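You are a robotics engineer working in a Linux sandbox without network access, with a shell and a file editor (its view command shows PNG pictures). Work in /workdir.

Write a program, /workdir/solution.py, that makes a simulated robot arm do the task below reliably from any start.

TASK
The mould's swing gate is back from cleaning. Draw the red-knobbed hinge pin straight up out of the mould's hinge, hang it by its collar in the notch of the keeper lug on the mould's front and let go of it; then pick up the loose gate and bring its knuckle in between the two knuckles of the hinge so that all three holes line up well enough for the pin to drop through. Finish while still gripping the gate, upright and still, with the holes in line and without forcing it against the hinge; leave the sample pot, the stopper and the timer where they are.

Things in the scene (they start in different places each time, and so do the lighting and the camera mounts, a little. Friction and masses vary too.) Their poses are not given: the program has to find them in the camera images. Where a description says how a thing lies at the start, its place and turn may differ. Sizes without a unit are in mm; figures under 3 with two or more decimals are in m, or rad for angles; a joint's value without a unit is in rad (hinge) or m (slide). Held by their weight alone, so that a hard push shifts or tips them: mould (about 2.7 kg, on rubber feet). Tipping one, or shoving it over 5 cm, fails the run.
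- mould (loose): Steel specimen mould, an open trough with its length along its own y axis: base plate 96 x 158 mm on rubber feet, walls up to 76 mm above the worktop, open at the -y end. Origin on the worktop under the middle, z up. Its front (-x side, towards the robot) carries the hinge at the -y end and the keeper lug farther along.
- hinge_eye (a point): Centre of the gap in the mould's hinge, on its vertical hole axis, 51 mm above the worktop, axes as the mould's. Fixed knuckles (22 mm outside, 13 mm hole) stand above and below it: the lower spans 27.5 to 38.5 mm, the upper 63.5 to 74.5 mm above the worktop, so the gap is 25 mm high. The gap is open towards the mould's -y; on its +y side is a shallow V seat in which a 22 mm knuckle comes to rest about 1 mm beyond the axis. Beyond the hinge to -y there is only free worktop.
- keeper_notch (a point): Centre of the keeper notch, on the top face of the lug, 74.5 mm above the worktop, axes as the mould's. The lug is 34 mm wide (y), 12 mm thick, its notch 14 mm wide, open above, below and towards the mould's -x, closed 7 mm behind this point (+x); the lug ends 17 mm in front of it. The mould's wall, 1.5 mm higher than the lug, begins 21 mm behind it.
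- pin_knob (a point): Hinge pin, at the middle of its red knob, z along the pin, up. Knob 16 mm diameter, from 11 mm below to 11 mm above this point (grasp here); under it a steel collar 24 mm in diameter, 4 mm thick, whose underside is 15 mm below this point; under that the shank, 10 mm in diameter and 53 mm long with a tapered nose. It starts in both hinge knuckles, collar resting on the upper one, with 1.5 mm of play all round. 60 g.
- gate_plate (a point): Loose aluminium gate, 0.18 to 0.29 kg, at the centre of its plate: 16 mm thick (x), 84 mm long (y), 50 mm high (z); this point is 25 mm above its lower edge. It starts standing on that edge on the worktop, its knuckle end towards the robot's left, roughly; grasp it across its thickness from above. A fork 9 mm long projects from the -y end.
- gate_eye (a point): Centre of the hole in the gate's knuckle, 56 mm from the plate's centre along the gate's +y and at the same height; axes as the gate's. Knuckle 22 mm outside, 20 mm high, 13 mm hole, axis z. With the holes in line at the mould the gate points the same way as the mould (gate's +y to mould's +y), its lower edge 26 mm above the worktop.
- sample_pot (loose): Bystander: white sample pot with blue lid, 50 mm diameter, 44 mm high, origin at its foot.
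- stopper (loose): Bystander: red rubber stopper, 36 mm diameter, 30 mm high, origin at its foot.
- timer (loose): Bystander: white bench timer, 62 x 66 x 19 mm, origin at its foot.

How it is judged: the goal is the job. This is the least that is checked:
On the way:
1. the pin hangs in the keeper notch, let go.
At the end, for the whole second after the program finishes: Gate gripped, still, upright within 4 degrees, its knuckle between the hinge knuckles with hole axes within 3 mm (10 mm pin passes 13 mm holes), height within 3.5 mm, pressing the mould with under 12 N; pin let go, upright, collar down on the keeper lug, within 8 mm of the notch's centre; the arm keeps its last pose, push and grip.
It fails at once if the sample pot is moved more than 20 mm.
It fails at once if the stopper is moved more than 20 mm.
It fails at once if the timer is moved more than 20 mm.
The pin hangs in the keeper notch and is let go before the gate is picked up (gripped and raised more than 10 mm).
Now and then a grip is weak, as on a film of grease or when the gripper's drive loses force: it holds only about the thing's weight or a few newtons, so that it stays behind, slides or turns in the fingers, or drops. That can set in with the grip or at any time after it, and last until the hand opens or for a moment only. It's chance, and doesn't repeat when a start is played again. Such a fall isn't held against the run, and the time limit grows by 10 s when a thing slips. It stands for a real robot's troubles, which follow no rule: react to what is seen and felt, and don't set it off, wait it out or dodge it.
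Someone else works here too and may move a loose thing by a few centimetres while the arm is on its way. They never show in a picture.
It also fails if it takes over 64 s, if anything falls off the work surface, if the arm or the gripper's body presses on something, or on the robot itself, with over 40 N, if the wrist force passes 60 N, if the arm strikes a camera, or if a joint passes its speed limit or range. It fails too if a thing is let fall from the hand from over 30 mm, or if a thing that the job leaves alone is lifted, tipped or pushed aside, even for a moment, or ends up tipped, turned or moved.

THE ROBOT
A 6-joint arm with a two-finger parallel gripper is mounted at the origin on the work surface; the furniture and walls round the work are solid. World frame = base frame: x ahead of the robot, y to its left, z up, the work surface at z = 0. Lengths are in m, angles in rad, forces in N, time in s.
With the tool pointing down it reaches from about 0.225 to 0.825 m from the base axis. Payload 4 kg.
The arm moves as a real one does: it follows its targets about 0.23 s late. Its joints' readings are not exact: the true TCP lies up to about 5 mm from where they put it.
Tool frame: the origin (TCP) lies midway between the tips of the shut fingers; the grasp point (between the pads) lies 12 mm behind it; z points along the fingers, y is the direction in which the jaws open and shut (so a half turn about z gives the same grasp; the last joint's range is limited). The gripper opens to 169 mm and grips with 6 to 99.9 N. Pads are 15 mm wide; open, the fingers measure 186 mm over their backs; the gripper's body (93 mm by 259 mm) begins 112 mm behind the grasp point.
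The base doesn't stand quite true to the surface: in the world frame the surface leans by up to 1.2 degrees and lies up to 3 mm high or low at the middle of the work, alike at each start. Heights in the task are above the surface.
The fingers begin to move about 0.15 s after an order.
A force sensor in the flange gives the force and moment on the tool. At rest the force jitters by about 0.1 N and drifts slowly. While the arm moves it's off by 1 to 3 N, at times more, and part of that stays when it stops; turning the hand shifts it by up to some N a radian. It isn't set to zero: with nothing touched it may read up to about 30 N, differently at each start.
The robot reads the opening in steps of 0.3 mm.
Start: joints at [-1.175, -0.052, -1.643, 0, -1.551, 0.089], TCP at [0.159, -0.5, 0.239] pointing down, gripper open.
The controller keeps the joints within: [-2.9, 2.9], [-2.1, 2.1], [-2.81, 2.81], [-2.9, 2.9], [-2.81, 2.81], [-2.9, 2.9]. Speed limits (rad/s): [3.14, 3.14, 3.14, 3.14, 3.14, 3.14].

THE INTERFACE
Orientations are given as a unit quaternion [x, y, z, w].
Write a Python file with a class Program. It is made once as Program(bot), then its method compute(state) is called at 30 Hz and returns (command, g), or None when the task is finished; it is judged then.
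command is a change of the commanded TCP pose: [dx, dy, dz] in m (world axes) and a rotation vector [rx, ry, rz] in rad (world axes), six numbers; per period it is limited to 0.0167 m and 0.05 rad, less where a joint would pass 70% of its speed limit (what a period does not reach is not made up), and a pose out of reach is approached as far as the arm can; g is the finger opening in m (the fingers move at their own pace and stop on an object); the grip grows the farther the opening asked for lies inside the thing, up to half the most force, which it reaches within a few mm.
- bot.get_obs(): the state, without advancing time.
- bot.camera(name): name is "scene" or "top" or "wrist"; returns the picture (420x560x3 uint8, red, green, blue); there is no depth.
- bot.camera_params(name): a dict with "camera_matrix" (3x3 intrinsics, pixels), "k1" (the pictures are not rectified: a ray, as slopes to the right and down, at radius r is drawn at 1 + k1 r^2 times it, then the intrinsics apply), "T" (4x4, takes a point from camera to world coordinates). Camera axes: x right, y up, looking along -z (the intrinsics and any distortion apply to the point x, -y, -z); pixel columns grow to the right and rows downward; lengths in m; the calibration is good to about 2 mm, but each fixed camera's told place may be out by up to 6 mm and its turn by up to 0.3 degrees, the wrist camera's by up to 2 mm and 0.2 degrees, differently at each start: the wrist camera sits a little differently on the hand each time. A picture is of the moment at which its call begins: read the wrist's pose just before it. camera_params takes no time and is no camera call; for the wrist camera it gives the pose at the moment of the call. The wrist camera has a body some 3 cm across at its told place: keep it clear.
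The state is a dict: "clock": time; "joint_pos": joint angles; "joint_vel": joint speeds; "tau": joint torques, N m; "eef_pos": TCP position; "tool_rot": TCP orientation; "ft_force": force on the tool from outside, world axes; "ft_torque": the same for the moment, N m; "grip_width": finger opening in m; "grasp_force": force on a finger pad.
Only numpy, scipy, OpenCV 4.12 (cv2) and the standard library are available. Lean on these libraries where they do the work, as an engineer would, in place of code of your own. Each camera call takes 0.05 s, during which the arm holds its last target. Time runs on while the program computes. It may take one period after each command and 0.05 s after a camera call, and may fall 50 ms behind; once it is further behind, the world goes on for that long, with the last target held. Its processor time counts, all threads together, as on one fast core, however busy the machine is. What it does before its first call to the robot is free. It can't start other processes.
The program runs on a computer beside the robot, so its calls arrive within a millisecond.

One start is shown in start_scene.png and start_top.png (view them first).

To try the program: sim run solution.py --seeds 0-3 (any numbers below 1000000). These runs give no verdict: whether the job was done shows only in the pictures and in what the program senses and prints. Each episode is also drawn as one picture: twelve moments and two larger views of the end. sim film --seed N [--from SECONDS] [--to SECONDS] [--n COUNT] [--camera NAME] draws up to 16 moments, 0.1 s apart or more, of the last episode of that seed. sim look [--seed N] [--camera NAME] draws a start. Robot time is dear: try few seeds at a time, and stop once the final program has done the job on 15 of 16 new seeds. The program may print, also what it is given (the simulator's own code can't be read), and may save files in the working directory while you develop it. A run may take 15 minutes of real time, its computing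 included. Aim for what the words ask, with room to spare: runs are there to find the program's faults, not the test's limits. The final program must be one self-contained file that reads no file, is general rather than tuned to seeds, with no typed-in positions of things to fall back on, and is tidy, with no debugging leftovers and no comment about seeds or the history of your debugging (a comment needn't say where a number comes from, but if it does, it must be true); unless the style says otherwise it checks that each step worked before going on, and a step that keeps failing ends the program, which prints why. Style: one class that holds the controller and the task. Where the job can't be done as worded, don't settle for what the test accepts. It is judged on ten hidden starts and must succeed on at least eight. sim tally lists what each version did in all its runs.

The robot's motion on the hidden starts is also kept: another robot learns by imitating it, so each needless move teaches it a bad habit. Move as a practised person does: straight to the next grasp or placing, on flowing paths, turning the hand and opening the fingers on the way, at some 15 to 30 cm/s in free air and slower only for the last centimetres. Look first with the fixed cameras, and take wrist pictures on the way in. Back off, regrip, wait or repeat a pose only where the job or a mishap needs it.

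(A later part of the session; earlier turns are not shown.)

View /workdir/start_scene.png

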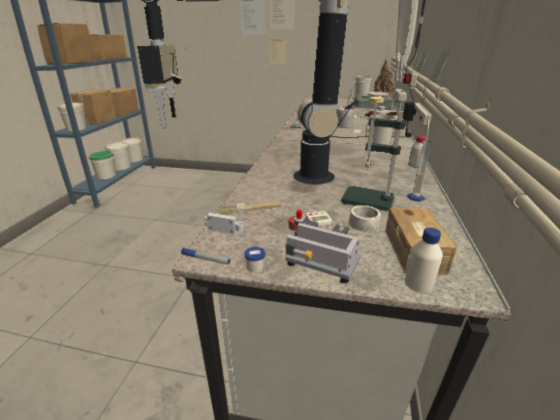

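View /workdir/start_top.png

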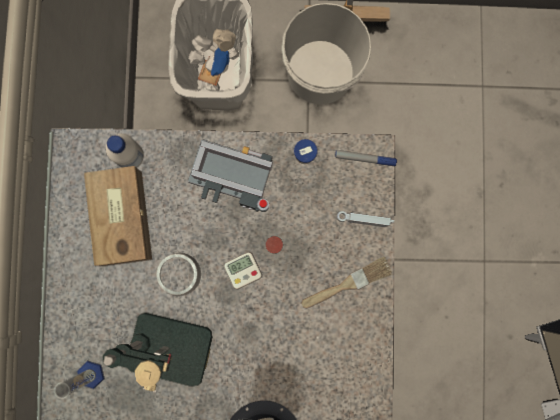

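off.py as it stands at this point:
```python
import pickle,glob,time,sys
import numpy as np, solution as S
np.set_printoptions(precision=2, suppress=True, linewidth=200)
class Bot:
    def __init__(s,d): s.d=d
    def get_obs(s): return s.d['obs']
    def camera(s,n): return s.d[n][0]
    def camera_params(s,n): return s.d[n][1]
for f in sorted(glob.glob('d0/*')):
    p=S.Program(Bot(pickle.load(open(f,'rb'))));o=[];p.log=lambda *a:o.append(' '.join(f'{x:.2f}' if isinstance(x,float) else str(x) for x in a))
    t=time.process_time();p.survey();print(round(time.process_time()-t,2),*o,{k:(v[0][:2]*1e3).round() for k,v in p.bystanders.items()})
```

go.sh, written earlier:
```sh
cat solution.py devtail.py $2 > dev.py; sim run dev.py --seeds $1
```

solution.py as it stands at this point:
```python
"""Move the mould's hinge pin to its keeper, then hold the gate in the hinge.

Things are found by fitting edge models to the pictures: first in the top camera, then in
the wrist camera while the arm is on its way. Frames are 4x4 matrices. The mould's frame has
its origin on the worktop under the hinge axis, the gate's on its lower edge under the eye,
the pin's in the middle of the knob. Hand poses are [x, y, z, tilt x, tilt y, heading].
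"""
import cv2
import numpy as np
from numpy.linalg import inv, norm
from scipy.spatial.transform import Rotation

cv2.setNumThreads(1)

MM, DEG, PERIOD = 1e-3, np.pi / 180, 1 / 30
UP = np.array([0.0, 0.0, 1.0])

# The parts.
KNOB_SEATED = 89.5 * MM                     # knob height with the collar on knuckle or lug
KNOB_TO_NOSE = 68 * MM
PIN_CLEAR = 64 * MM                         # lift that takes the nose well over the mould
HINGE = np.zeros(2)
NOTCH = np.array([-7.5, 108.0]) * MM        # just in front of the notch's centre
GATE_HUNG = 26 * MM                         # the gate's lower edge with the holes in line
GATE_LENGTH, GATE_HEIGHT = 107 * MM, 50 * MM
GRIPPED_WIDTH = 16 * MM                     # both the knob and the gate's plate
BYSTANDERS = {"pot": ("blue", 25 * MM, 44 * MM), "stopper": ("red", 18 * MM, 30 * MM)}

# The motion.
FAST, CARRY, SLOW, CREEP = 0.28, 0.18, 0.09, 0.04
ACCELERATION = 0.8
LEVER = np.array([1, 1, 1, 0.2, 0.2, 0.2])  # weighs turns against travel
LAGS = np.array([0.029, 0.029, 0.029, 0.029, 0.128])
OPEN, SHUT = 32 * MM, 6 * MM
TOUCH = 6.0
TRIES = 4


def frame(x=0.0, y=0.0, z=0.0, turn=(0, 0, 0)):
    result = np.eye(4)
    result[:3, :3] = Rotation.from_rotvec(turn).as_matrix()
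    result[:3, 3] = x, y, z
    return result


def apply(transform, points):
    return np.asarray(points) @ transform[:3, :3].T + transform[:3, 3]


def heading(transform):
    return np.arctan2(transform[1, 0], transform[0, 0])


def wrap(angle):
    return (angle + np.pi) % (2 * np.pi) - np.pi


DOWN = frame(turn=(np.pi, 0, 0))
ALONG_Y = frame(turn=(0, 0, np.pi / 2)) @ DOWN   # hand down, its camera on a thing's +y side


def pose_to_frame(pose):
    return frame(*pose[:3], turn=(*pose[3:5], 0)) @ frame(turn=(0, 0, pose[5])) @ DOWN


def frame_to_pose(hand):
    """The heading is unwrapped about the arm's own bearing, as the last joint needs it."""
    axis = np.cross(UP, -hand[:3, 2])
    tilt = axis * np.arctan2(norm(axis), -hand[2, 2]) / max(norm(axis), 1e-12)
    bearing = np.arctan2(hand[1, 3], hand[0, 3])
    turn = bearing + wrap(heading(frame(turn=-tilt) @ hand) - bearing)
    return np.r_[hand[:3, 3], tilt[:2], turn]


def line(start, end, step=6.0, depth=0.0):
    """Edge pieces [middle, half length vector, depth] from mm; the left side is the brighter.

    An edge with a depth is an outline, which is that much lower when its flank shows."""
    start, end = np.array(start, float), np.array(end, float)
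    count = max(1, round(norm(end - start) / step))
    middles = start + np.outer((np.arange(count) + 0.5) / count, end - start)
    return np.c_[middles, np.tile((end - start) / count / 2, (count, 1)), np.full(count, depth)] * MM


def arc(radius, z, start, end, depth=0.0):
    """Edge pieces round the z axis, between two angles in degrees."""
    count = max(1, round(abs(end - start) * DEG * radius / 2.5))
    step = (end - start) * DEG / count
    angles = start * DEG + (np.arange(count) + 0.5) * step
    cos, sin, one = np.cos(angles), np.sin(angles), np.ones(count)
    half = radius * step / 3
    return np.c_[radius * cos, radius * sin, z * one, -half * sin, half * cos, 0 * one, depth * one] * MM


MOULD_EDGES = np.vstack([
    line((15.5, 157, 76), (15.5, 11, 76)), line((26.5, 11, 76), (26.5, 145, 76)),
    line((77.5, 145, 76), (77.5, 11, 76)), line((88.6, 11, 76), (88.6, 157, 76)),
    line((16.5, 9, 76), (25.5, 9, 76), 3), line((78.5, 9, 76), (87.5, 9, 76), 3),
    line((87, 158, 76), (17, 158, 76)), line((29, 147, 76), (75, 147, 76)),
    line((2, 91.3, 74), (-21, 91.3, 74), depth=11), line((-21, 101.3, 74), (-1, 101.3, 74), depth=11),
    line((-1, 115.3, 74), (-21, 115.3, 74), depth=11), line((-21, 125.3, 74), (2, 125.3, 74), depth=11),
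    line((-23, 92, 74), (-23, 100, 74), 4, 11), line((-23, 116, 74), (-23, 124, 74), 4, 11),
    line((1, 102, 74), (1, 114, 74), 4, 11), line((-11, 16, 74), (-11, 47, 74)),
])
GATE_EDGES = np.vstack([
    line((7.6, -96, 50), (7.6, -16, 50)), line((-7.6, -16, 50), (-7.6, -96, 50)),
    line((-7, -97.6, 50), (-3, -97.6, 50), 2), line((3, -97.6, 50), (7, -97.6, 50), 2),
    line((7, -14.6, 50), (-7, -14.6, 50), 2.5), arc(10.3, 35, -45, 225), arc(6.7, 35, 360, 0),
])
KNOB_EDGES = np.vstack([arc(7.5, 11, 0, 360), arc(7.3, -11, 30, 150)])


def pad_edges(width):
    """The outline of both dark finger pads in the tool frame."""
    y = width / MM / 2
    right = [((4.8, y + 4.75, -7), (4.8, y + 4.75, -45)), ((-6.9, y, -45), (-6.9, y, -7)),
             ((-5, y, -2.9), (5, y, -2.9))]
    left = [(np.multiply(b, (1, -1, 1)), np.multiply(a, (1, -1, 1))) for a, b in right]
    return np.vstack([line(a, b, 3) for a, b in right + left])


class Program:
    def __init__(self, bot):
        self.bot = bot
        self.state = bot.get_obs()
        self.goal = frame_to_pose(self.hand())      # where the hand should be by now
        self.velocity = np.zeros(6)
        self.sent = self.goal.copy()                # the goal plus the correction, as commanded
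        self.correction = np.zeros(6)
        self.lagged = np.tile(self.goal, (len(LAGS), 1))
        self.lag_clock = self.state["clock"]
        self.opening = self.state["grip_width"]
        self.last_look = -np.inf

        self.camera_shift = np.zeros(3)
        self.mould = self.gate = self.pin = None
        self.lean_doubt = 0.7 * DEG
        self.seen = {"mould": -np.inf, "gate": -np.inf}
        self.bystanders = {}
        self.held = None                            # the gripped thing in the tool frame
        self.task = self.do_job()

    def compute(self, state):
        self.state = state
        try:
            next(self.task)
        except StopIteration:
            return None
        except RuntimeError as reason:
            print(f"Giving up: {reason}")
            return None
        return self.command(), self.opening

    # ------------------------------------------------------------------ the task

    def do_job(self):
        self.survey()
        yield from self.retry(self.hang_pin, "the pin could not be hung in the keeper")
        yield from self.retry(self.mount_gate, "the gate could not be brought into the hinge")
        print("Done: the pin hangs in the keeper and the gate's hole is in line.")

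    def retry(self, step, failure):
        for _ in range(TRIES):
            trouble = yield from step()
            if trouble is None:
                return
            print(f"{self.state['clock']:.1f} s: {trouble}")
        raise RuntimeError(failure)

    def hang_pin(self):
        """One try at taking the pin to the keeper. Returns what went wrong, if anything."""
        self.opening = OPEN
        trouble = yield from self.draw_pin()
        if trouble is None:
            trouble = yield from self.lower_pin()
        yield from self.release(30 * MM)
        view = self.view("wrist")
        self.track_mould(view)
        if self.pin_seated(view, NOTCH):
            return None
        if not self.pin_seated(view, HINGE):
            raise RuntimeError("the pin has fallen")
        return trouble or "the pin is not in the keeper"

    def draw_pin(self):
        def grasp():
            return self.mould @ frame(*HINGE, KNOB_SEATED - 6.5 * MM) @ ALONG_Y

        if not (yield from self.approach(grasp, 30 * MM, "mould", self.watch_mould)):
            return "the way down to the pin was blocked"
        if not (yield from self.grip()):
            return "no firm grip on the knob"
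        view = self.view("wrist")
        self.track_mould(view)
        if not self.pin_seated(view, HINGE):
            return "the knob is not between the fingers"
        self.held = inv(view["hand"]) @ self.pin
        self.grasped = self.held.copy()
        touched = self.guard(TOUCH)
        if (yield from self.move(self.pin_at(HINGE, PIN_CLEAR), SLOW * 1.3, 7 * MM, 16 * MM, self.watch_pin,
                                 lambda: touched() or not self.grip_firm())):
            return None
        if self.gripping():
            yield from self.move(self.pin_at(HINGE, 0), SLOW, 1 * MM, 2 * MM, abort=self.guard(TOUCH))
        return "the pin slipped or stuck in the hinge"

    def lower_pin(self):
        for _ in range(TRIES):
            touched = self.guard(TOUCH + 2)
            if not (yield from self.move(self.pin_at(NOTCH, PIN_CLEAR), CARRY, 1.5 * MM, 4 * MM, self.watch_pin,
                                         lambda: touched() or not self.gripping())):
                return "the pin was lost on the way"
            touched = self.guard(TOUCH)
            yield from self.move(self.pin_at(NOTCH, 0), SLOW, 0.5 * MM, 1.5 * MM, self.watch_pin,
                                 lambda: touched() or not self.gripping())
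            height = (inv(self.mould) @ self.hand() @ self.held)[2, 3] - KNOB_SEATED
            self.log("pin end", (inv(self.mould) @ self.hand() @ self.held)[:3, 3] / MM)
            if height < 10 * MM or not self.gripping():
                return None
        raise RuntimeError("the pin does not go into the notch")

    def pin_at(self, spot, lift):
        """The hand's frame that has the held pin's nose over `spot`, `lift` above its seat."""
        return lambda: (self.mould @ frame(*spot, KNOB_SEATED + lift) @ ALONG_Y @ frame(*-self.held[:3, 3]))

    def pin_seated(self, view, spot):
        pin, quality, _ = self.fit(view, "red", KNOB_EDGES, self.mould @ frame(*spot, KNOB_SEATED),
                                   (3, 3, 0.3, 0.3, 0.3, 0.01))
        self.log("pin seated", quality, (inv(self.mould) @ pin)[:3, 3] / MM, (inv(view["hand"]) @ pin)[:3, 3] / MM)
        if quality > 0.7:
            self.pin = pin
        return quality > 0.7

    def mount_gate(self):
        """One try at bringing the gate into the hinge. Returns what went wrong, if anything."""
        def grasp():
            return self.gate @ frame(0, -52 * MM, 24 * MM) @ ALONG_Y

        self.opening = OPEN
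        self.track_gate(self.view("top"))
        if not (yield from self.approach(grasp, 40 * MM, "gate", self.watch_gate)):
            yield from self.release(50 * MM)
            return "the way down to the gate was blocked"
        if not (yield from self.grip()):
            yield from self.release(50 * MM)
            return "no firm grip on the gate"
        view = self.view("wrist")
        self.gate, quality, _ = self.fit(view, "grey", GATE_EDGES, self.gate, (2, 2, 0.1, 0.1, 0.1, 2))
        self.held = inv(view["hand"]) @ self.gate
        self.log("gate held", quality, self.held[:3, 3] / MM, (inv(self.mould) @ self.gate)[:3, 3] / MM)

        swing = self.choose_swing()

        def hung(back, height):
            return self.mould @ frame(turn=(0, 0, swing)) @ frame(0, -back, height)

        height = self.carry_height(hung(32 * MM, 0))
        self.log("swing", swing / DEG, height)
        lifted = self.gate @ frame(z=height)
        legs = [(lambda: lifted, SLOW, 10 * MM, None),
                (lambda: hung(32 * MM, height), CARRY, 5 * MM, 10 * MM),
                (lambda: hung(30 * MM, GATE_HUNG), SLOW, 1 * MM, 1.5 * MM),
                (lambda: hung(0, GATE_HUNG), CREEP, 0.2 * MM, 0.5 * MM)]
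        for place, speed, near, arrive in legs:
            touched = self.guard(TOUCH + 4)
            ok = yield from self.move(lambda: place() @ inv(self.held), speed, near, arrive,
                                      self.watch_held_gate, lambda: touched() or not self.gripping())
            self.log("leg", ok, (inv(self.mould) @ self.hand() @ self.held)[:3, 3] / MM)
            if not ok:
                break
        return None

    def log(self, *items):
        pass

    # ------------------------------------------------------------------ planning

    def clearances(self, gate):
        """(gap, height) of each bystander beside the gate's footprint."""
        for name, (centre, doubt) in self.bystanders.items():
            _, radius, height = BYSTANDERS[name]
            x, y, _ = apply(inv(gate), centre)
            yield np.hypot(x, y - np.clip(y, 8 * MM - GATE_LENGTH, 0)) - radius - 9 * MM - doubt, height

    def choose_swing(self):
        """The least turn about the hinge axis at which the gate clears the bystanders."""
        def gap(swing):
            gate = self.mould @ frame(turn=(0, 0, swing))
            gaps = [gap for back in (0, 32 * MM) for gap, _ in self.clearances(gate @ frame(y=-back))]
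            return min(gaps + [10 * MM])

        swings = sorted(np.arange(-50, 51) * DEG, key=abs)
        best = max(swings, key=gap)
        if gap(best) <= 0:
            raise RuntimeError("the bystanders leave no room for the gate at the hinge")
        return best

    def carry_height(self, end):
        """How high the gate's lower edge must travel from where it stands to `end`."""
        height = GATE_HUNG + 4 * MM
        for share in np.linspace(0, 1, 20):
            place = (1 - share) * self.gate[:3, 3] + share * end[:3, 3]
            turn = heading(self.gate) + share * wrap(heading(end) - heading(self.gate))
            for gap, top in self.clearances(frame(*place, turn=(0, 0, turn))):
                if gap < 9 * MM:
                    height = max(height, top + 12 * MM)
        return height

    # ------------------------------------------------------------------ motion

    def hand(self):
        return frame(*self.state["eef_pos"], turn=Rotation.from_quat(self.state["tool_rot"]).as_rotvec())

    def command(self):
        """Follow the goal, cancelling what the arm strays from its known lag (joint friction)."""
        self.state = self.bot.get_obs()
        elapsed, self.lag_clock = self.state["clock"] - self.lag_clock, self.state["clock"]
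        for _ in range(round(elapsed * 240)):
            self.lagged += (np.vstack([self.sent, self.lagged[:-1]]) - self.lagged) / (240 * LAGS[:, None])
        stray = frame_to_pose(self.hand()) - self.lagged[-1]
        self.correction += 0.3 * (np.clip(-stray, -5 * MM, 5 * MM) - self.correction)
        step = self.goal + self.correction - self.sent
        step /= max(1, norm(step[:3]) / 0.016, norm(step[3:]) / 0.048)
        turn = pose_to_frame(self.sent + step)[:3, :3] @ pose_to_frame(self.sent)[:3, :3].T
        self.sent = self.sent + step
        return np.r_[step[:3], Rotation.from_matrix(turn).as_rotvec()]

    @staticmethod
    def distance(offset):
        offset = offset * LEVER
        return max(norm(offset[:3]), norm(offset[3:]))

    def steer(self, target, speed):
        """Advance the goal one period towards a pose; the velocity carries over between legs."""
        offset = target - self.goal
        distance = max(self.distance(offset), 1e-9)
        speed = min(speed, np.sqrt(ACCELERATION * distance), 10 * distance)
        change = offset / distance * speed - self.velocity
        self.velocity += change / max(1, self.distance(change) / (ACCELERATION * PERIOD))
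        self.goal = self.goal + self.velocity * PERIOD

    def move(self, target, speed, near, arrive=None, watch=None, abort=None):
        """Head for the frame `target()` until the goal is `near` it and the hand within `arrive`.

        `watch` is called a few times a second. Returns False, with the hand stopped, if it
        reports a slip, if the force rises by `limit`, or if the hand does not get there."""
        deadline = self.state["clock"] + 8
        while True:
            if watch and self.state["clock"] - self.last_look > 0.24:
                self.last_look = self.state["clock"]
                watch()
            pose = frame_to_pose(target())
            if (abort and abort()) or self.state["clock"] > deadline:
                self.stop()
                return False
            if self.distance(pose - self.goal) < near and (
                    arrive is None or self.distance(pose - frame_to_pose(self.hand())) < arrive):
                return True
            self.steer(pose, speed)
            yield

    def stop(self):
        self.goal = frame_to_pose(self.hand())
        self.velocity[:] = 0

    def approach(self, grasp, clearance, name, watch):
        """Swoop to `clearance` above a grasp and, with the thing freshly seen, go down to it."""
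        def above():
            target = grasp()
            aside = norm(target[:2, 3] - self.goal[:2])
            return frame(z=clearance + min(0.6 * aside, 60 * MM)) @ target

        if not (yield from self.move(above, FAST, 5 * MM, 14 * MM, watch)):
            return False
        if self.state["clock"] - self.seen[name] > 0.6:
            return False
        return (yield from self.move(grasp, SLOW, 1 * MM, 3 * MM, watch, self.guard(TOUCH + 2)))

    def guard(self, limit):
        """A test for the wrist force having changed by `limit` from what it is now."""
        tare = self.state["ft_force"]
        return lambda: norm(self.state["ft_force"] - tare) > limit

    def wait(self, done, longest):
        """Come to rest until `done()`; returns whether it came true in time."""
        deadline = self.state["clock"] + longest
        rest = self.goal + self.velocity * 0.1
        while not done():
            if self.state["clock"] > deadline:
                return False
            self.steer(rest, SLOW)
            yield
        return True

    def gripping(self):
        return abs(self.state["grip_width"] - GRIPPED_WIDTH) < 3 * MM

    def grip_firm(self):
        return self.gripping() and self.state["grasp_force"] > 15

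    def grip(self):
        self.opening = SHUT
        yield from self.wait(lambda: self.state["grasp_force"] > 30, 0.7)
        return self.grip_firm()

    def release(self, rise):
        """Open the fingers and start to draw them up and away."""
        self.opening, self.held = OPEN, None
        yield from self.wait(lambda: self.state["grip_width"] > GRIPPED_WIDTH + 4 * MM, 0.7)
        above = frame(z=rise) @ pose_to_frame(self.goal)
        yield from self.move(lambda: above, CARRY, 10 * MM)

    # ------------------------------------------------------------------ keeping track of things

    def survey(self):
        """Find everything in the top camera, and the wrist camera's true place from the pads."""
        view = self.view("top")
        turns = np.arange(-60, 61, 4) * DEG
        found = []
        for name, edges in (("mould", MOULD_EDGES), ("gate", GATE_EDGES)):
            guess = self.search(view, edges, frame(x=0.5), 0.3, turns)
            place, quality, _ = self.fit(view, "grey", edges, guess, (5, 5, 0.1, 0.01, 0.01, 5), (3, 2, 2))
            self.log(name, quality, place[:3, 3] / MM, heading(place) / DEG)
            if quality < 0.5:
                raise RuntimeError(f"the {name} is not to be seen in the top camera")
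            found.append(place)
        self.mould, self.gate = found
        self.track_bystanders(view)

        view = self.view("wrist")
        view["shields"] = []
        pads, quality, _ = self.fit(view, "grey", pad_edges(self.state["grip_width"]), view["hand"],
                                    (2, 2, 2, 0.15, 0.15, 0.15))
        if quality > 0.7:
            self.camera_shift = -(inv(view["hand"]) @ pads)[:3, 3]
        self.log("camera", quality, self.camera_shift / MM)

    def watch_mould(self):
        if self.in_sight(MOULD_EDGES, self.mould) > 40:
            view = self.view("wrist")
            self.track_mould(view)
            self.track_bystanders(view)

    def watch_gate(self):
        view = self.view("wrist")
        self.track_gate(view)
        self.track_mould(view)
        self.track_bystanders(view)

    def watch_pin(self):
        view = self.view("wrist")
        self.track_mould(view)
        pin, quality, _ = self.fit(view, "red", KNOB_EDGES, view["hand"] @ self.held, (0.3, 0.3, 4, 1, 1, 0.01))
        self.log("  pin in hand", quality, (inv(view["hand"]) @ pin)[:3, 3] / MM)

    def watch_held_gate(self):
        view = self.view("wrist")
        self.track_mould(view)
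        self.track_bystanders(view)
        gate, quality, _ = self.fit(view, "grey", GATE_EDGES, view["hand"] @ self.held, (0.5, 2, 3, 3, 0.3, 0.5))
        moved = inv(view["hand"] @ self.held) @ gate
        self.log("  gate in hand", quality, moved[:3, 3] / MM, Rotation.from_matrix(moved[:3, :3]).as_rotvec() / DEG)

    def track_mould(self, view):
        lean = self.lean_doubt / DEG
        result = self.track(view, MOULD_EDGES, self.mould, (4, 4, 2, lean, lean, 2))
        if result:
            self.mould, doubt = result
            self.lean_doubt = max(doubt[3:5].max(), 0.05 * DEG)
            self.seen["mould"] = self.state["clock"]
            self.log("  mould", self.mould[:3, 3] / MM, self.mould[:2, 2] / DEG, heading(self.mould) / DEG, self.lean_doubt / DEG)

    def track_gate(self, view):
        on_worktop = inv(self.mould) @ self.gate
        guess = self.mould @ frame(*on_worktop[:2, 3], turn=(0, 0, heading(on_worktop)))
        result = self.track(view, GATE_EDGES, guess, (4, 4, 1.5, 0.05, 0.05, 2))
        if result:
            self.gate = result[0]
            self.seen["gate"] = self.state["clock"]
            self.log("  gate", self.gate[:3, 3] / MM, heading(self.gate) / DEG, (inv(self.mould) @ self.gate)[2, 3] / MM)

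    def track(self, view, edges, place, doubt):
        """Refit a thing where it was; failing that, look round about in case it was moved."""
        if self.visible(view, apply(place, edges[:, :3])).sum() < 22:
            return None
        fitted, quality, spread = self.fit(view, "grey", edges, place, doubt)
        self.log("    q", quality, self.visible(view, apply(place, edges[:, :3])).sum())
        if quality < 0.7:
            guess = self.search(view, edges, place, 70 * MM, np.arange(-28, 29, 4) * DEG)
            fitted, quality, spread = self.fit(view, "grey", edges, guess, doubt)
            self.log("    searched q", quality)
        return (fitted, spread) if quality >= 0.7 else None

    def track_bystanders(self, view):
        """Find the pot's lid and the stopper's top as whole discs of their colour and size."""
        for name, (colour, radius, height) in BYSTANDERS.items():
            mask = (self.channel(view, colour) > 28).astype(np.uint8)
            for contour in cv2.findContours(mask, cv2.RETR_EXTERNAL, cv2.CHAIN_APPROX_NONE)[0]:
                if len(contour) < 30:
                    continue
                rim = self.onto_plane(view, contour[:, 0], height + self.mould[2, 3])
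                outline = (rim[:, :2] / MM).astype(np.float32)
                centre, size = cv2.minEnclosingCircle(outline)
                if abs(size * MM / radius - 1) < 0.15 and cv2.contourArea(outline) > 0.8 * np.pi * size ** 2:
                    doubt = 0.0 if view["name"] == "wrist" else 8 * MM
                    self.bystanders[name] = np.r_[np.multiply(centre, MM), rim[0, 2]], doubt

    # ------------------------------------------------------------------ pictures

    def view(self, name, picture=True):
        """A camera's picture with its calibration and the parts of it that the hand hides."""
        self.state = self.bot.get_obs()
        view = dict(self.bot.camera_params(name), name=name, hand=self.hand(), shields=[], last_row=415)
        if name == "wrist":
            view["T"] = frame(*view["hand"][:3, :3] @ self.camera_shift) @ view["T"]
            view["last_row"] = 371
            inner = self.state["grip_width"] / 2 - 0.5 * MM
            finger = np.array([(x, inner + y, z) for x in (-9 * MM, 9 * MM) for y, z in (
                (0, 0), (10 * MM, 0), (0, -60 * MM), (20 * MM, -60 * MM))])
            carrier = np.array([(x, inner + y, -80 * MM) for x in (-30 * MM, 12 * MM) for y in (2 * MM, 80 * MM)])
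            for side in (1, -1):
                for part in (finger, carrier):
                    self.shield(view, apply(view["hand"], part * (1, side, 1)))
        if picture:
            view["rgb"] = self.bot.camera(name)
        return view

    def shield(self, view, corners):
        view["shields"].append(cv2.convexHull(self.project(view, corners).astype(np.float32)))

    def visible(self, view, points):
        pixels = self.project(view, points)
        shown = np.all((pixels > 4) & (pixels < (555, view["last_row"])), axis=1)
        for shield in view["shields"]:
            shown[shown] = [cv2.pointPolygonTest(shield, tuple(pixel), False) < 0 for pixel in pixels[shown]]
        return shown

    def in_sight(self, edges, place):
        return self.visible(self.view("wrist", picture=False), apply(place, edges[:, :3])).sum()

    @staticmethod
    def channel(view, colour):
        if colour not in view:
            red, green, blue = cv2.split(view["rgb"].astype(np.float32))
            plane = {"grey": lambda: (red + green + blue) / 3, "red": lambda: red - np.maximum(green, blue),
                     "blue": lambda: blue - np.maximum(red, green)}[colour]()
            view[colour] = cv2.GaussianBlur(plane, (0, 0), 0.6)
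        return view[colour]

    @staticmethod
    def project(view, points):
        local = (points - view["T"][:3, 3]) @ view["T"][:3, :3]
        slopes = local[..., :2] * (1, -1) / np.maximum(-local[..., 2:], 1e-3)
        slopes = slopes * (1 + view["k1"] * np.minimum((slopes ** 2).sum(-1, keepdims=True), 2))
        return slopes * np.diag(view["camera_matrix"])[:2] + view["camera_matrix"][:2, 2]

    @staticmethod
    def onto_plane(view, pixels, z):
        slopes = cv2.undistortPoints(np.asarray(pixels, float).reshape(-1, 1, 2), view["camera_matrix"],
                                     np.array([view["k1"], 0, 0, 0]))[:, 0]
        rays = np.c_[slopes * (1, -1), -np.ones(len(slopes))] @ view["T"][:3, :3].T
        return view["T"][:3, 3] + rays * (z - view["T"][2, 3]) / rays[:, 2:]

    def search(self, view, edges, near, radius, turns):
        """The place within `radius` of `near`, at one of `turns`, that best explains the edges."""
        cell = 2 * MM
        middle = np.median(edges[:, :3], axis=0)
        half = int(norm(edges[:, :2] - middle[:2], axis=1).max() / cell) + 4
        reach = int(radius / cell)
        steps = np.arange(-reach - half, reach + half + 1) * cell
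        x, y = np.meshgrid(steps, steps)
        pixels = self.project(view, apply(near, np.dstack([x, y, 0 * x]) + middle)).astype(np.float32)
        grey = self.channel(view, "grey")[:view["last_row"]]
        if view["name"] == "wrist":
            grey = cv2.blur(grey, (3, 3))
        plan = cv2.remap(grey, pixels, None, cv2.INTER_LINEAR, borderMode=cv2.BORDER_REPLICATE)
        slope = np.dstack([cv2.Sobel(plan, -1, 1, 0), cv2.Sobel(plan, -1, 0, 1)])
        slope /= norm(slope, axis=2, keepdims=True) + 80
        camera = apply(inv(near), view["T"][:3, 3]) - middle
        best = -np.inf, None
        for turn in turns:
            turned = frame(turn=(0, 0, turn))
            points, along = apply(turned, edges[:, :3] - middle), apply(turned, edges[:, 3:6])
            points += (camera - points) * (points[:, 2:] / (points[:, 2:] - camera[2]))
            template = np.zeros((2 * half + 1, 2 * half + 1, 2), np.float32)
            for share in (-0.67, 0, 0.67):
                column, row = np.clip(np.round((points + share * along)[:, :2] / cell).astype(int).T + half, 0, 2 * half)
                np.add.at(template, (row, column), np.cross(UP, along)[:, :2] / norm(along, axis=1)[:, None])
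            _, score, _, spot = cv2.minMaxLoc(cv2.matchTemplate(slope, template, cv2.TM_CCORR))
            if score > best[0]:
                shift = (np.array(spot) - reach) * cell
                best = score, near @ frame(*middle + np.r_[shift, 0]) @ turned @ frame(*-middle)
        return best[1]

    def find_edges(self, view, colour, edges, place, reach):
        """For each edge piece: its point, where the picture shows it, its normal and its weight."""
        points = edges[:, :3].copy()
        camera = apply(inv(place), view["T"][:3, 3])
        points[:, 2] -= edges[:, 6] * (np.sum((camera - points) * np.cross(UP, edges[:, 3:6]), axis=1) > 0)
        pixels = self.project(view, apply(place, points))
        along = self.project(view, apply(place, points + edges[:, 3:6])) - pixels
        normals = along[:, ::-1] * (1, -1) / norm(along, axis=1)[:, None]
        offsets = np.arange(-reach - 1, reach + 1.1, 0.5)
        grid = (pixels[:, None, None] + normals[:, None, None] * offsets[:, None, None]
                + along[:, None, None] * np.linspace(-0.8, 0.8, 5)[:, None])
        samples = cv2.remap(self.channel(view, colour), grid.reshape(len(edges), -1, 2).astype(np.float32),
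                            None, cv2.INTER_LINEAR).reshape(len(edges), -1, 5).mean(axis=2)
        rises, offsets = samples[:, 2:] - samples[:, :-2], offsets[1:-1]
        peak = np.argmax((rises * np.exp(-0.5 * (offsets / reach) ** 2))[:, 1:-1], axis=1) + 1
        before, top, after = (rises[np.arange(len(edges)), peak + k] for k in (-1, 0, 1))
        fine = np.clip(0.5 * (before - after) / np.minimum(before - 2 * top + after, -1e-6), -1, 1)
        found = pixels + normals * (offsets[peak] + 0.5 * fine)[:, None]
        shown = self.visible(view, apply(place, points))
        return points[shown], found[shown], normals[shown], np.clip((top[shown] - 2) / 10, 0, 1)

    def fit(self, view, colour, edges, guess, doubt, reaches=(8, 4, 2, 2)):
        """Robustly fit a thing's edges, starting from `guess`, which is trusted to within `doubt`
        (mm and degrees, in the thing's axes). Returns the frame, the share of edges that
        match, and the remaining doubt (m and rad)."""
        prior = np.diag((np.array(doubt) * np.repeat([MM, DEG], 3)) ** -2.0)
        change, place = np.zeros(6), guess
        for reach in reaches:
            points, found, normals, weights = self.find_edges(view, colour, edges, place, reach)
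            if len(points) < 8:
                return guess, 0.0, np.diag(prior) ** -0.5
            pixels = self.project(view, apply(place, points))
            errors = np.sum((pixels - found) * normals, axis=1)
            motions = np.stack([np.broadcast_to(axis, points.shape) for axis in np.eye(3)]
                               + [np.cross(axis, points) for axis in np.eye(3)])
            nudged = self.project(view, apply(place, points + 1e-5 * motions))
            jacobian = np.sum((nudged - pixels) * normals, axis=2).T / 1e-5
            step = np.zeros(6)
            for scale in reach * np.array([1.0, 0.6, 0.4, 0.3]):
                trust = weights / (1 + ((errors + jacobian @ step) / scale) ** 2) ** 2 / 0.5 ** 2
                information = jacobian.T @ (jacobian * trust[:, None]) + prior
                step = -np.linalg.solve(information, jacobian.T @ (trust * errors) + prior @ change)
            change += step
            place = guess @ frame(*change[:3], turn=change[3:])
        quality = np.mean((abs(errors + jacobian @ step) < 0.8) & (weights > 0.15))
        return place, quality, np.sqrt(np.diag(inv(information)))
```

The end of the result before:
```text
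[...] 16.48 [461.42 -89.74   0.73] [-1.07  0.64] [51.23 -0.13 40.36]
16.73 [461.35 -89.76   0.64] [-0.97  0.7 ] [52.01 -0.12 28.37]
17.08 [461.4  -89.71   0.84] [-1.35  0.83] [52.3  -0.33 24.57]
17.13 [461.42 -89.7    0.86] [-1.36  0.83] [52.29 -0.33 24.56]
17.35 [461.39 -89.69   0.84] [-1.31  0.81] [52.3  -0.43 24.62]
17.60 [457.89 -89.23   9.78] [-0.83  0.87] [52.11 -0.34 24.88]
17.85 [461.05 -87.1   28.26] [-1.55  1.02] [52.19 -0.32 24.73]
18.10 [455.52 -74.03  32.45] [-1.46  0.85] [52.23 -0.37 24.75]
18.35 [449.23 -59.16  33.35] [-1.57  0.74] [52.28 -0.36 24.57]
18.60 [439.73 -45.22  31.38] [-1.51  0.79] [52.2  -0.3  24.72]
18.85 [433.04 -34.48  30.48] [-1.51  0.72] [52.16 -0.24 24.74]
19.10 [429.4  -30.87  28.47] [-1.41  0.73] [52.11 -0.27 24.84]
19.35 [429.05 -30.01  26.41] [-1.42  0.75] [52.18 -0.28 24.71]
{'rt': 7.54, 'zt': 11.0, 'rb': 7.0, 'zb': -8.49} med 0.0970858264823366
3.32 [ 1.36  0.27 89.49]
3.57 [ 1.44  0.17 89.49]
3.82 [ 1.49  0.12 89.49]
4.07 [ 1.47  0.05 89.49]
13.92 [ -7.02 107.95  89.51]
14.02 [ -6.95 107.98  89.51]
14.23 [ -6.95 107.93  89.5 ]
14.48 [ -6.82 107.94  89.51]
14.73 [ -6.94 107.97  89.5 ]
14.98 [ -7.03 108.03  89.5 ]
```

```bash
cd /workdir; python3 - <<'E'
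s=open('solution.py').read()
def rep(a,b,n=1):
    global s
    assert s.count(a)>=1,a
    s=s.replace(a,b)
def between(a,b,new):
    global s
    i=s.index(a);j=s.index(b,i);s=s[:i]+new+s[j:]
between('MOULD_EDGES = ','def pad_edges','''MOULD_EDGES = np.vstack([
    # wall tops
    line((14.6, 156, 76), (14.6, 10, 76)), line((25.7, 10, 76), (25.7, 144, 76)),
    line((76.7, 144, 76), (76.7, 10, 76)), line((87.8, 10, 76), (87.8, 156, 76)),
    line((15.5, 8.1, 76), (24.5, 8.1, 76), 2.3), line((77.5, 8.1, 76), (86.5, 8.1, 76), 2.3),
    line((86, 157.1, 76), (16, 157.1, 76)), line((28, 146.1, 76), (74, 146.1, 76)),
    # keeper lug
    line((1, 90.2, 74), (-22, 90.2, 74), depth=11), line((-22, 99.8, 74), (-2, 99.8, 74), depth=11),
    line((-2, 114.2, 74), (-22, 114.2, 74), depth=11), line((-22, 123.8, 74), (1, 123.8, 74), depth=11),
    line((-23.7, 91, 74), (-23.7, 99, 74), 4, 11), line((-23.7, 115, 74), (-23.7, 123, 74), 4, 11),
    line((0, 101, 74), (0, 113, 74), 4, 11),
    # hinge block and upper knuckle
    line((-12.2, 15, 74), (-12.2, 46, 74)), arc(10.1, 74.5, 340, 200),
])
GATE_EDGES = np.vstack([
    line((7.7, -96, 50), (7.7, -16, 50)), line((-7.7, -16, 50), (-7.7, -96, 50)),
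    line((-7, -97.6, 50), (-3, -97.6, 50), 2), line((3, -97.6, 50), (7, -97.6, 50), 2),
    line((7, -14.3, 50), (-7, -14.3, 50), 2.5), arc(10.3, 35.2, -45, 225), arc(6.7, 35.2, 360, 0),
])
KNOB_EDGES = np.vstack([arc(7.5, 11, 0, 360), arc(7.0, -8.5, 40, 140)])


''')
rep('[-7.5, 108.0]','[-8.0, 107.0]')
rep('''        quality = np.mean((abs(errors + jacobian @ step) < 0.8) & (weights > 0.15))
''','''        matches = (abs(errors + jacobian @ step) < 0.8) & (weights > 0.15)
        lengthwise = abs(jacobian[:, 0]) > abs(jacobian[:, 1])
        quality = min(matches[group].sum() / max(group.sum(), 5) for group in (lengthwise, ~lengthwise))
''')
rep('''        result = self.track(view, MOULD_EDGES, self.mould, (4, 4, 2, lean, lean, 2))''','''        edges = MOULD_EDGES[norm(MOULD_EDGES[:, :2] - self.pin_spot, axis=1) > 15 * MM]
        result = self.track(view, edges, self.mould, (4, 4, 2, lean, lean, 2))''')
rep('''        self.lean_doubt = 0.7''','''        self.pin_spot = HINGE                       # where on the mould the pin was last seated
        self.lean_doubt = 0.7''')
rep('''            self.pin = pin
''','''            self.pin, self.pin_spot = pin, spot
''')
rep('quality < 0.7:\n            guess','quality < SEEN:\n            guess');rep('if quality >= 0.7 else','if quality >= SEEN else')
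rep('TRIES = 4','TRIES = 4\nSEEN = 0.6                                  # share of a model\'s edges that must match')
between('    def mount_gate(self):','    def log(self','''    def mount_gate(self):
        """One try at bringing the gate into the hinge. Returns what went wrong, if anything."""
        trouble = yield from self.pick_gate()
        if trouble is None:
            trouble = yield from self.insert_gate()
            if trouble is None:
                return None
            yield from self.set_gate_down()
        yield from self.release(70 * MM, arrive=10 * MM)
        return trouble

    def pick_gate(self):
        def grasp():
            return self.gate @ frame(0, -52 * MM, 23.5 * MM) @ ALONG_Y

        self.opening = OPEN
        self.track_gate(self.view("top"))
        if not (yield from self.approach(grasp, 40 * MM, "gate", self.watch_gate)):
            return "the gate was not seen, or the way down to it was blocked"
        if not (yield from self.grip()):
            return "no firm grip on the gate"
        view = self.view("wrist")
        gate, quality, _ = self.fit(view, "grey", GATE_EDGES, self.gate, (2, 2, 0.3, 0.2, 0.2, 2))
        if quality < SEEN:
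            return "the gate is not between the fingers"
        self.gate = gate
        self.held = self.grasped = inv(view["hand"]) @ gate
        self.log("gate held", quality, self.held[:3, 3] / MM, (inv(self.mould) @ self.gate)[:3, 3] / MM)
        return None

    def insert_gate(self):
        self.swing = self.choose_swing()
        height = self.carry_height(self.at_hinge(STAND_OFF, 0))
        self.log("swing", self.swing / DEG, height)
        lifted = self.gate @ frame(z=height)
        if not (yield from self.carry_gate(lambda: lifted, SLOW, 8 * MM)):
            return "the gate slipped or caught on being lifted"
        if not (yield from self.carry_gate(lambda: self.at_hinge(STAND_OFF, height), CARRY, 4 * MM, 12 * MM)):
            return "the gate slipped or caught on the way"
        for _ in range(TRIES):
            if not (yield from self.carry_gate(lambda: self.at_hinge(STAND_OFF), SLOW, 1.5 * MM, 3 * MM)):
                return "the gate slipped or caught in front of the hinge"
            touched = self.guard(TOUCH)
            yield from self.carry_gate(lambda: self.at_hinge(0), CREEP, 0.2 * MM, 0.7 * MM, TOUCH)
            self.watch_held_gate()
            if not self.gate_secure():
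                return "the gate slipped in the hinge"
            if self.holes_in_line() and not touched():
                return None
        return "the knuckle does not go into the hinge"

    def at_hinge(self, back, height=GATE_HUNG):
        """The gate's frame with its eye `back` from the hinge axis."""
        return self.mould @ frame(turn=(0, 0, self.swing)) @ frame(0, -back, height)

    def carry_gate(self, place, speed, near, arrive=None, limit=TOUCH + 4):
        touched = self.guard(limit)
        return (yield from self.move(lambda: place() @ inv(self.held), speed, near, arrive,
                                     self.watch_held_gate, lambda: touched() or not self.gate_secure()))

    def gate_secure(self):
        slip = inv(self.grasped) @ self.held
        return (self.grip_firm() and self.held_in_view
                and norm(slip[:3, 3]) < 3 * MM and slip[2, 2] > np.cos(3 * DEG))

    def holes_in_line(self):
        error = inv(self.at_hinge(0)) @ self.hand() @ self.held
        self.log("final", error[:3, 3] / MM, error[:2, 2] / DEG, self.state["clock"] - self.seen["mould"])
        return (self.state["clock"] - self.seen["mould"] < 1 and norm(error[:2, 3]) < 1.3 * MM
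                and abs(error[2, 3]) < 2 * MM and error[2, 2] > np.cos(2 * DEG))

    def set_gate_down(self):
        """Stand the gate on free worktop, for a new grip."""
        gate = self.hand() @ self.held
        if self.gripping() and (min((gap for gap, _ in self.clearances(gate)), default=1) < 3 * MM
                                or norm((inv(self.mould) @ gate)[:2, 3]) < STAND_OFF - 4 * MM):
            clear = self.at_hinge(STAND_OFF, (inv(self.mould) @ gate)[2, 3]) @ inv(self.held)
            yield from self.move(lambda: clear, SLOW, 2 * MM, 5 * MM, abort=self.guard(3 * TOUCH))
            gate = self.hand() @ self.held
        self.gate = self.on_worktop(gate)
        if self.gripping():
            yield from self.move(lambda: self.gate @ inv(self.held), SLOW, 1 * MM, 2 * MM, abort=self.guard(TOUCH))

    def on_worktop(self, place):
        """`place` set upright on the worktop, whose lean is the mould's."""
        local = inv(self.mould) @ place
        return self.mould @ frame(*local[:2, 3], turn=(0, 0, heading(local)))

''')
rep('''        on_worktop = inv(self.mould) @ self.gate
        guess = self.mould @ frame(*on_worktop[:2, 3], turn=(0, 0, heading(on_worktop)))
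        result = self.track(view, GATE_EDGES, guess,''','''        result = self.track(view, GATE_EDGES, self.on_worktop(self.gate),''')
rep('GATE_LENGTH, GATE','STAND_OFF = 30 * MM                         # eye to hinge axis, with the knuckles clear of each other\nGATE_LENGTH, GATE')
rep('(0, 32 * MM) for gap','(0, STAND_OFF) for gap')
between('''        gate, quality, _ = self.fit(view, "grey", GATE_EDGES, view["hand"] @''','    def track_mould','''        self.shield(view, apply(self.mould, np.vstack([arc(12.5, z, 0, 360)[:, :3] for z in (63, 75)])))
        gate, quality, _ = self.fit(view, "grey", GATE_EDGES, view["hand"] @ self.held, (0.3, 1, 1, 1, 0.1, 0.3))
        self.held_in_view = quality >= SEEN
        if self.held_in_view:
            self.held = inv(view["hand"]) @ gate
        moved = inv(self.grasped) @ self.held
        self.log("  gate in hand", quality, moved[:3, 3] / MM, Rotation.from_matrix(moved[:3, :3]).as_rotvec() / DEG)

''')
rep('''        self.log("  pin in hand"''','''        if quality >= SEEN:
            self.held = frame(*(inv(view["hand"]) @ pin)[:3, 3] - self.held[:3, 3]) @ self.held
        self.log("  pin in hand"''')
rep('(0.3, 0.3, 4, 1, 1, 0.01)','(0.2, 0.2, 4, 0.2, 0.2, 0.01)')
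rep('''        self.task = self''','''        self.grasped = None                         # the same, as it was first gripped
        self.held_in_view = True
        self.swing = 0.0
        self.task = self''')
rep('def release(self, rise):','def release(self, rise, arrive=None):')
rep('self.opening, self.held = OPEN, None','self.opening, self.held, self.held_in_view = OPEN, None, True')
rep('CARRY, 10 * MM)\n','CARRY, 10 * MM, arrive)\n')
rep('> 0.24','> 0.3')
rep('''if quality < 0.5:''','''if quality < SEEN:''')
open('solution.py','w').write(s)
E
python3 off.py | cut -c1-140; bash go.sh 1-4
```

```text
1.18 mould 0.90 [424.58   4.86  -0.  ] -16.97 gate 0.96 [461.91 -86.6    0.  ] -30.70 camera 1.00 [ 0.83 -0.67  0.12] {'pot': array([591., -
1.15 mould 0.88 [507.54  29.92  -0.  ] 15.36 gate 1.00 [491.73 -61.76  -0.  ] 13.66 camera 1.00 [ 0.41  1.06 -0.08] {'pot': array([552., -36
1.04 mould 0.92 [457.74  30.91   0.  ] -14.24 gate 0.96 [450.9  -23.06  -0.  ] -7.90 camera 1.00 [ 1.14 -0.73 -0.54] {'pot': array([562., -9
1.1 mould 0.91 [519.7  33.   -0. ] 2.76 gate 0.96 [ 468.79 -158.17   -0.  ] -6.78 camera 1.00 [-0.35 -0.26  0.47] {'pot': array([599., -98.]
1.02 mould 0.90 [444.81 -38.26  -0.01] -14.81 gate 1.00 [ 540.95 -125.29   -0.  ] -5.82 camera 1.00 [-0.73 -0.36 -1.94] {'pot': array([ 447.
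0.99 mould 0.85 [471.3  -31.75  -0.  ] -7.65 gate 0.96 [ 527.09 -146.68    0.  ] -23.55 camera 1.00 [-1.78 -0.74 -1.15] {'pot': array([ 434.
1.0 mould 0.92 [460.88  18.83  -0.  ] -4.21 gate 0.96 [438.32 -61.86   0.  ] 28.92 camera 1.00 [-0.19 -0.85  1.07] {'pot': array([534., -46.
1.14 mould 0.90 [476.23  47.35  -0.  ] -9.32 gate 0.96 [ 445.57 -165.59    0.  ] -28.00 camera 1.00 [-0.17  0.12  0.07] {'pot': array([590.,
1.15 mould 0.90 [513.52  24.02  -0.  ] 9.88 gate 0.92 [500.42 -44.3   -0.  ] -10.18 camera 1.00 [0.19 0.23 0.16] {'pot': array([ 560., -100.
1.02 mould 0.91 [546.56 -20.45   0.  ] 9.36 gate 0.92 [515.48 -89.41   0.  ] -13.25 camera 1.00 [-0.49 -1.26  0.03] {'pot': array([591., -80
1.09 mould 0.90 [449.31  42.1   -0.  ] -12.37 gate 0.96 [ 414.82 -127.92   -0.  ] -12.68 camera 1.00 [ 0.77  1.05 -1.32] {'pot': array([558.
1.03 mould 0.90 [414.49 -60.17  -0.01] -16.21 gate 0.96 [ 403.21 -144.22   -0.  ] -11.04 camera 1.00 [ 1.31 -1.15 -0.92] {'pot': array([580.
0.84 mould 0.88 [502.16  67.19  -0.  ] -11.41 gate 0.96 [595.69   2.3    0.  ] 14.36 camera 1.00 [-0.92  0.02  0.95] {'pot': array([542., -5
0.78 mould 0.92 [509.38 -59.79   0.  ] -8.28 gate 1.00 [ 468.62 -153.54   -0.  ] 11.12 camera 1.00 [-0.42 -1.51  0.45] {'pot': array([ 530.,
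0.91 mould 0.90 [477.82  54.8   -0.  ] 12.58 gate 0.88 [564.65 -64.53  -0.  ] -22.48 camera 1.00 [ 0.5  -0.57 -0.09] {'pot': array([484., -2
1.17 mould 0.94 [437.35 -26.15  -0.  ] -15.70 gate 0.96 [ 437.63 -122.18    0.  ] 24.07 camera 1.00 [-0.48  1.6   0.88] {'pot': array([591.,
1.18 mould 0.88 [500.78 -28.83  -0.  ] -5.36 gate 1.00 [459.14 -86.12  -0.  ] 18.60 camera 1.00 [ 0.78 -0.09  0.58] {'pot': array([586., -89
1.16 mould 0.91 [503.1  -75.41  -0.  ] -4.63 gate 0.96 [ 517.23 -146.72   -0.  ] 3.71 camera 1.00 [-1.48 -0.07  1.1 ] {'pot': array([468.,  
1.03 mould 0.88 [482.72  56.97  -0.01] -14.61 gate 0.96 [ 409.46 -114.19   -0.  ] 21.14 camera 1.00 [ 0.89 -0.56  0.95] {'pot': array([563.,
1.04 mould 0.88 [493.96  75.28  -0.  ] -15.22 gate 1.00 [ 499.28 -107.27   -0.  ] 2.50 camera 1.00 [ 0.01  0.81 -0.54] {'pot': array([557., 
seed 1: ran (11.77 s, 0.47 s of it while the program computed)
  peaks (forces smoothed over 0.04 s; joint_speed as a share of its limit): {'wrist_N': 2.75, 'joint_speed': 0.27}
  printed:
    0.00 mould 0.88 [507.54  29.92  -0.  ] 15.36
    0.00 gate 1.00 [491.73 -61.76  -0.  ] 13.66
    0.53 camera 1.00 [ 0.41  1.02 -0.08]
    4.54 pin seated 0.40 [-0.79 -0.64 89.48] [-0.86 -0.64 -5.96]
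    5.03 pin seated 0.07 [ -7.81 105.09  89.5 ] [104.66  -6.27  -5.94]
    5.03 pin seated 1.00 [-0.72 -0.43 89.48] [-0.87  0.8  -5.98]
    5.0 s: the knob is not between the fingers
    6.31 pin seated 0.20 [-0.79 -0.48 89.48] [-0.57 -0.6  -6.35]
    6.79 pin seated 0.00 [ -8.17 105.22  89.5 ] [104.7   -6.68  -5.7 ]
    6.79 pin seated 1.00 [-0.74 -0.21 89.47] [-0.74  0.73 -5.81]
    6.8 s: the knob is not between the fingers
    8.07 pin seated 0.20 [-0.82 -0.21 89.48] [ 0.13 -0.59 -6.4 ]
    8.56 pin seated 0.11 [ -8.02 105.18  89.5 ] [104.88  -6.39  -5.75]
    8.56 pin seated 1.00 [-0.94 -0.23 89.48] [-0.52  0.79 -5.85]
    8.6 s: the knob is not between the fingers
    9.84 pin seated 0.20 [-0.88 -0.25 89.48] [ 0.27 -0.61 -6.42]
    10.32 pin seated 0.07 [ -8.77 104.81  89.5 ] [105.17  -7.05  -5.79]
    10.32 pin seated 1.00 [-0.94 -0.22 89.48] [ 0.16  0.84 -5.81]
    10.3 s: the knob is not between the fingers
    Giving up: the pin could not be hung in the keeper
    ID 1799214235734045600
seed 2: ran (11.76 s, 0.49 s of it while the program computed)
  peaks (forces smoothed over 0.04 s; joint_speed as a share of its limit): {'wrist_N': 2.69, 'joint_speed': 0.23}; upsets: ['gate was moved 19 mm at 2.6 s']
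  printed:
    0.00 mould 0.92 [457.74  30.91   0.  ] -14.24
    0.00 gate 0.96 [450.9  -23.06  -0.  ] -7.90
    0.54 camera 1.00 [ 1.19 -0.68 -0.54]
    4.53 pin seated 0.20 [-0.5  -1.02 89.48] [-1.53 -0.47 -5.99]
    5.01 pin seated 0.22 [ -9.23 105.4   89.5 ] [105.71  -7.53  -6.35]
    5.01 pin seated 1.00 [-0.41 -1.09 89.45] [-0.78  1.24 -6.02]
    5.0 s: the knob is not between the fingers
    6.29 pin seated 0.20 [-0.7  -1.01 89.48] [-1.15 -0.46 -6.74]
    6.78 pin seated 0.11 [ -8.86 105.39  89.5 ] [105.85  -7.61  -6.28]
    6.78 pin seated 1.00 [-0.67 -0.85 89.46] [-0.39  0.55 -6.  ]
    6.8 s: the knob is not between the fingers
    8.06 pin seated 0.20 [-0.63 -0.88 89.48] [-0.71 -0.49 -6.69]
    8.54 pin seated 0.22 [ -9.03 105.22  89.5 ] [105.84  -8.04  -6.19]
    8.54 pin seated 1.00 [-0.59 -0.89 89.46] [-0.27  0.46 -6.08]
    8.5 s: the knob is not between the fingers
    9.82 pin seated 0.20 [-0.61 -0.95 89.47] [-0.85 -0.54 -6.57]
    10.31 pin seated 0.20 [ -9.12 105.24  89.5 ] [106.03  -7.95  -6.26]
    10.31 pin seated 1.00 [-0.42 -1.06 89.46] [-0.26  0.86 -6.08]
    10.3 s: the knob is not between the fingers
    Giving up: the pin could not be hung in the keeper
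    ID 1799214235710498968
seed 3: ran (11.91 s, 0.42 s of it while the program computed)
  peaks (forces smoothed over 0.04 s; joint_speed as a share of its limit): {'wrist_N': 2.08, 'joint_speed': 0.23}; upsets: ['gate was moved 25 mm at 1.7 s']
  printed:
    0.00 mould 0.91 [519.7  33.   -0. ] 2.76
    0.00 gate 0.96 [ 468.79 -158.17   -0.  ] -6.78
    0.47 camera 1.00 [-0.36 -0.26  0.47]
    4.67 pin seated 0.20 [-0.65 -0.87 89.45] [-1.37 -0.6  -5.81]
    5.16 pin seated 0.20 [ -9.01 105.21  89.5 ] [105.05  -7.22  -6.01]
    5.16 pin seated 1.00 [-0.55 -0.75 89.43] [-0.91  1.2  -5.85]
    5.2 s: the knob is not between the fingers
    6.44 pin seated 0.20 [-0.84 -0.81 89.45] [-0.83 -0.56 -6.56]
    6.92 pin seated 0.22 [ -9.  105.3  89.5] [104.9   -7.21  -5.98]
    6.92 pin seated 1.00 [-0.68 -0.32 89.43] [-0.72  1.11 -5.94]
    6.9 s: the knob is not between the fingers
    8.21 pin seated 0.20 [-0.71 -0.38 89.44] [ 0.03 -0.59 -6.47]
    8.69 pin seated 0.22 [ -8.98 105.18  89.5 ] [105.82  -7.6   -6.04]
    8.69 pin seated 1.00 [-0.77 -0.38 89.43] [ 0.27  0.75 -5.89]
    8.7 s: the knob is not between the fingers
    9.97 pin seated 0.20 [-0.68 -0.35 89.45] [-0.22 -0.54 -6.6 ]
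    10.46 pin seated 0.22 [ -9.07 105.17  89.5 ] [106.03  -7.65  -5.92]
    10.46 pin seated 1.00 [-0.63 -0.8  89.43] [ 0.07  0.92 -5.74]
    10.5 s: the knob is not between the fingers
    Giving up: the pin could not be hung in the keeper
    ID 1799214235687020972
seed 4: ran (11.56 s, 0.44 s of it while the program computed)
  peaks (forces smoothed over 0.04 s; joint_speed as a share of its limit): {'wrist_N': 5.32, 'joint_speed': 0.26}
  printed:
    0.00 mould 0.90 [444.81 -38.26  -0.01] -14.81
    0.00 gate 1.00 [ 540.95 -125.29   -0.  ] -5.82
    0.49 camera 1.00 [-0.69 -0.32 -1.94]
    4.33 pin seated 0.00 [-0.56 -0.61 89.51] [-0.84 -0.56 -6.25]
    4.81 pin seated 0.13 [ -8.89 105.16  89.5 ] [105.59  -7.42  -5.72]
    4.81 pin seated 1.00 [-0.57 -0.36 89.52] [ 0.07  0.82 -5.82]
    4.8 s: the knob is not between the fingers
    6.09 pin seated 0.20 [-0.69 -0.58 89.5 ] [-0.29 -0.58 -6.4 ]
    6.58 pin seated 0.20 [ -9.02 105.04  89.5 ] [105.67  -7.45  -5.66]
    6.58 pin seated 1.00 [-0.78 -0.54 89.52] [ 0.09  0.8  -5.68]
    6.6 s: the knob is not between the fingers
    7.86 pin seated 0.20 [-0.64 -0.55 89.51] [-0.3  -0.6  -6.42]
    8.34 pin seated 0.20 [ -9.  105.   89.5] [105.66  -7.51  -5.87]
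    8.34 pin seated 1.00 [-0.76 -0.5  89.51] [ 0.16  0.73 -5.81]
    8.3 s: the knob is not between the fingers
    9.62 pin seated 0.20 [-0.8  -0.56 89.49] [-0.69 -0.54 -6.52]
    10.11 pin seated 0.13 [ -9.09 105.07  89.5 ] [105.59  -7.51  -6.18]
    10.11 pin seated 1.00 [-0.8  -0.49 89.51] [ 0.03  0.72 -6.06]
    10.1 s: the knob is not between the fingers
    Giving up: the pin could not be hung in the keeper
    ID 1799214235776679480
seed 1 drawn, picture: /workdir/pics/film_32_1.png
seed 2 drawn, picture: /workdir/pics/film_32_2.png
seed 3 drawn, picture: /workdir/pics/film_32_3.png
seed 4 drawn, picture: /workdir/pics/film_32_4.png
4 run
```

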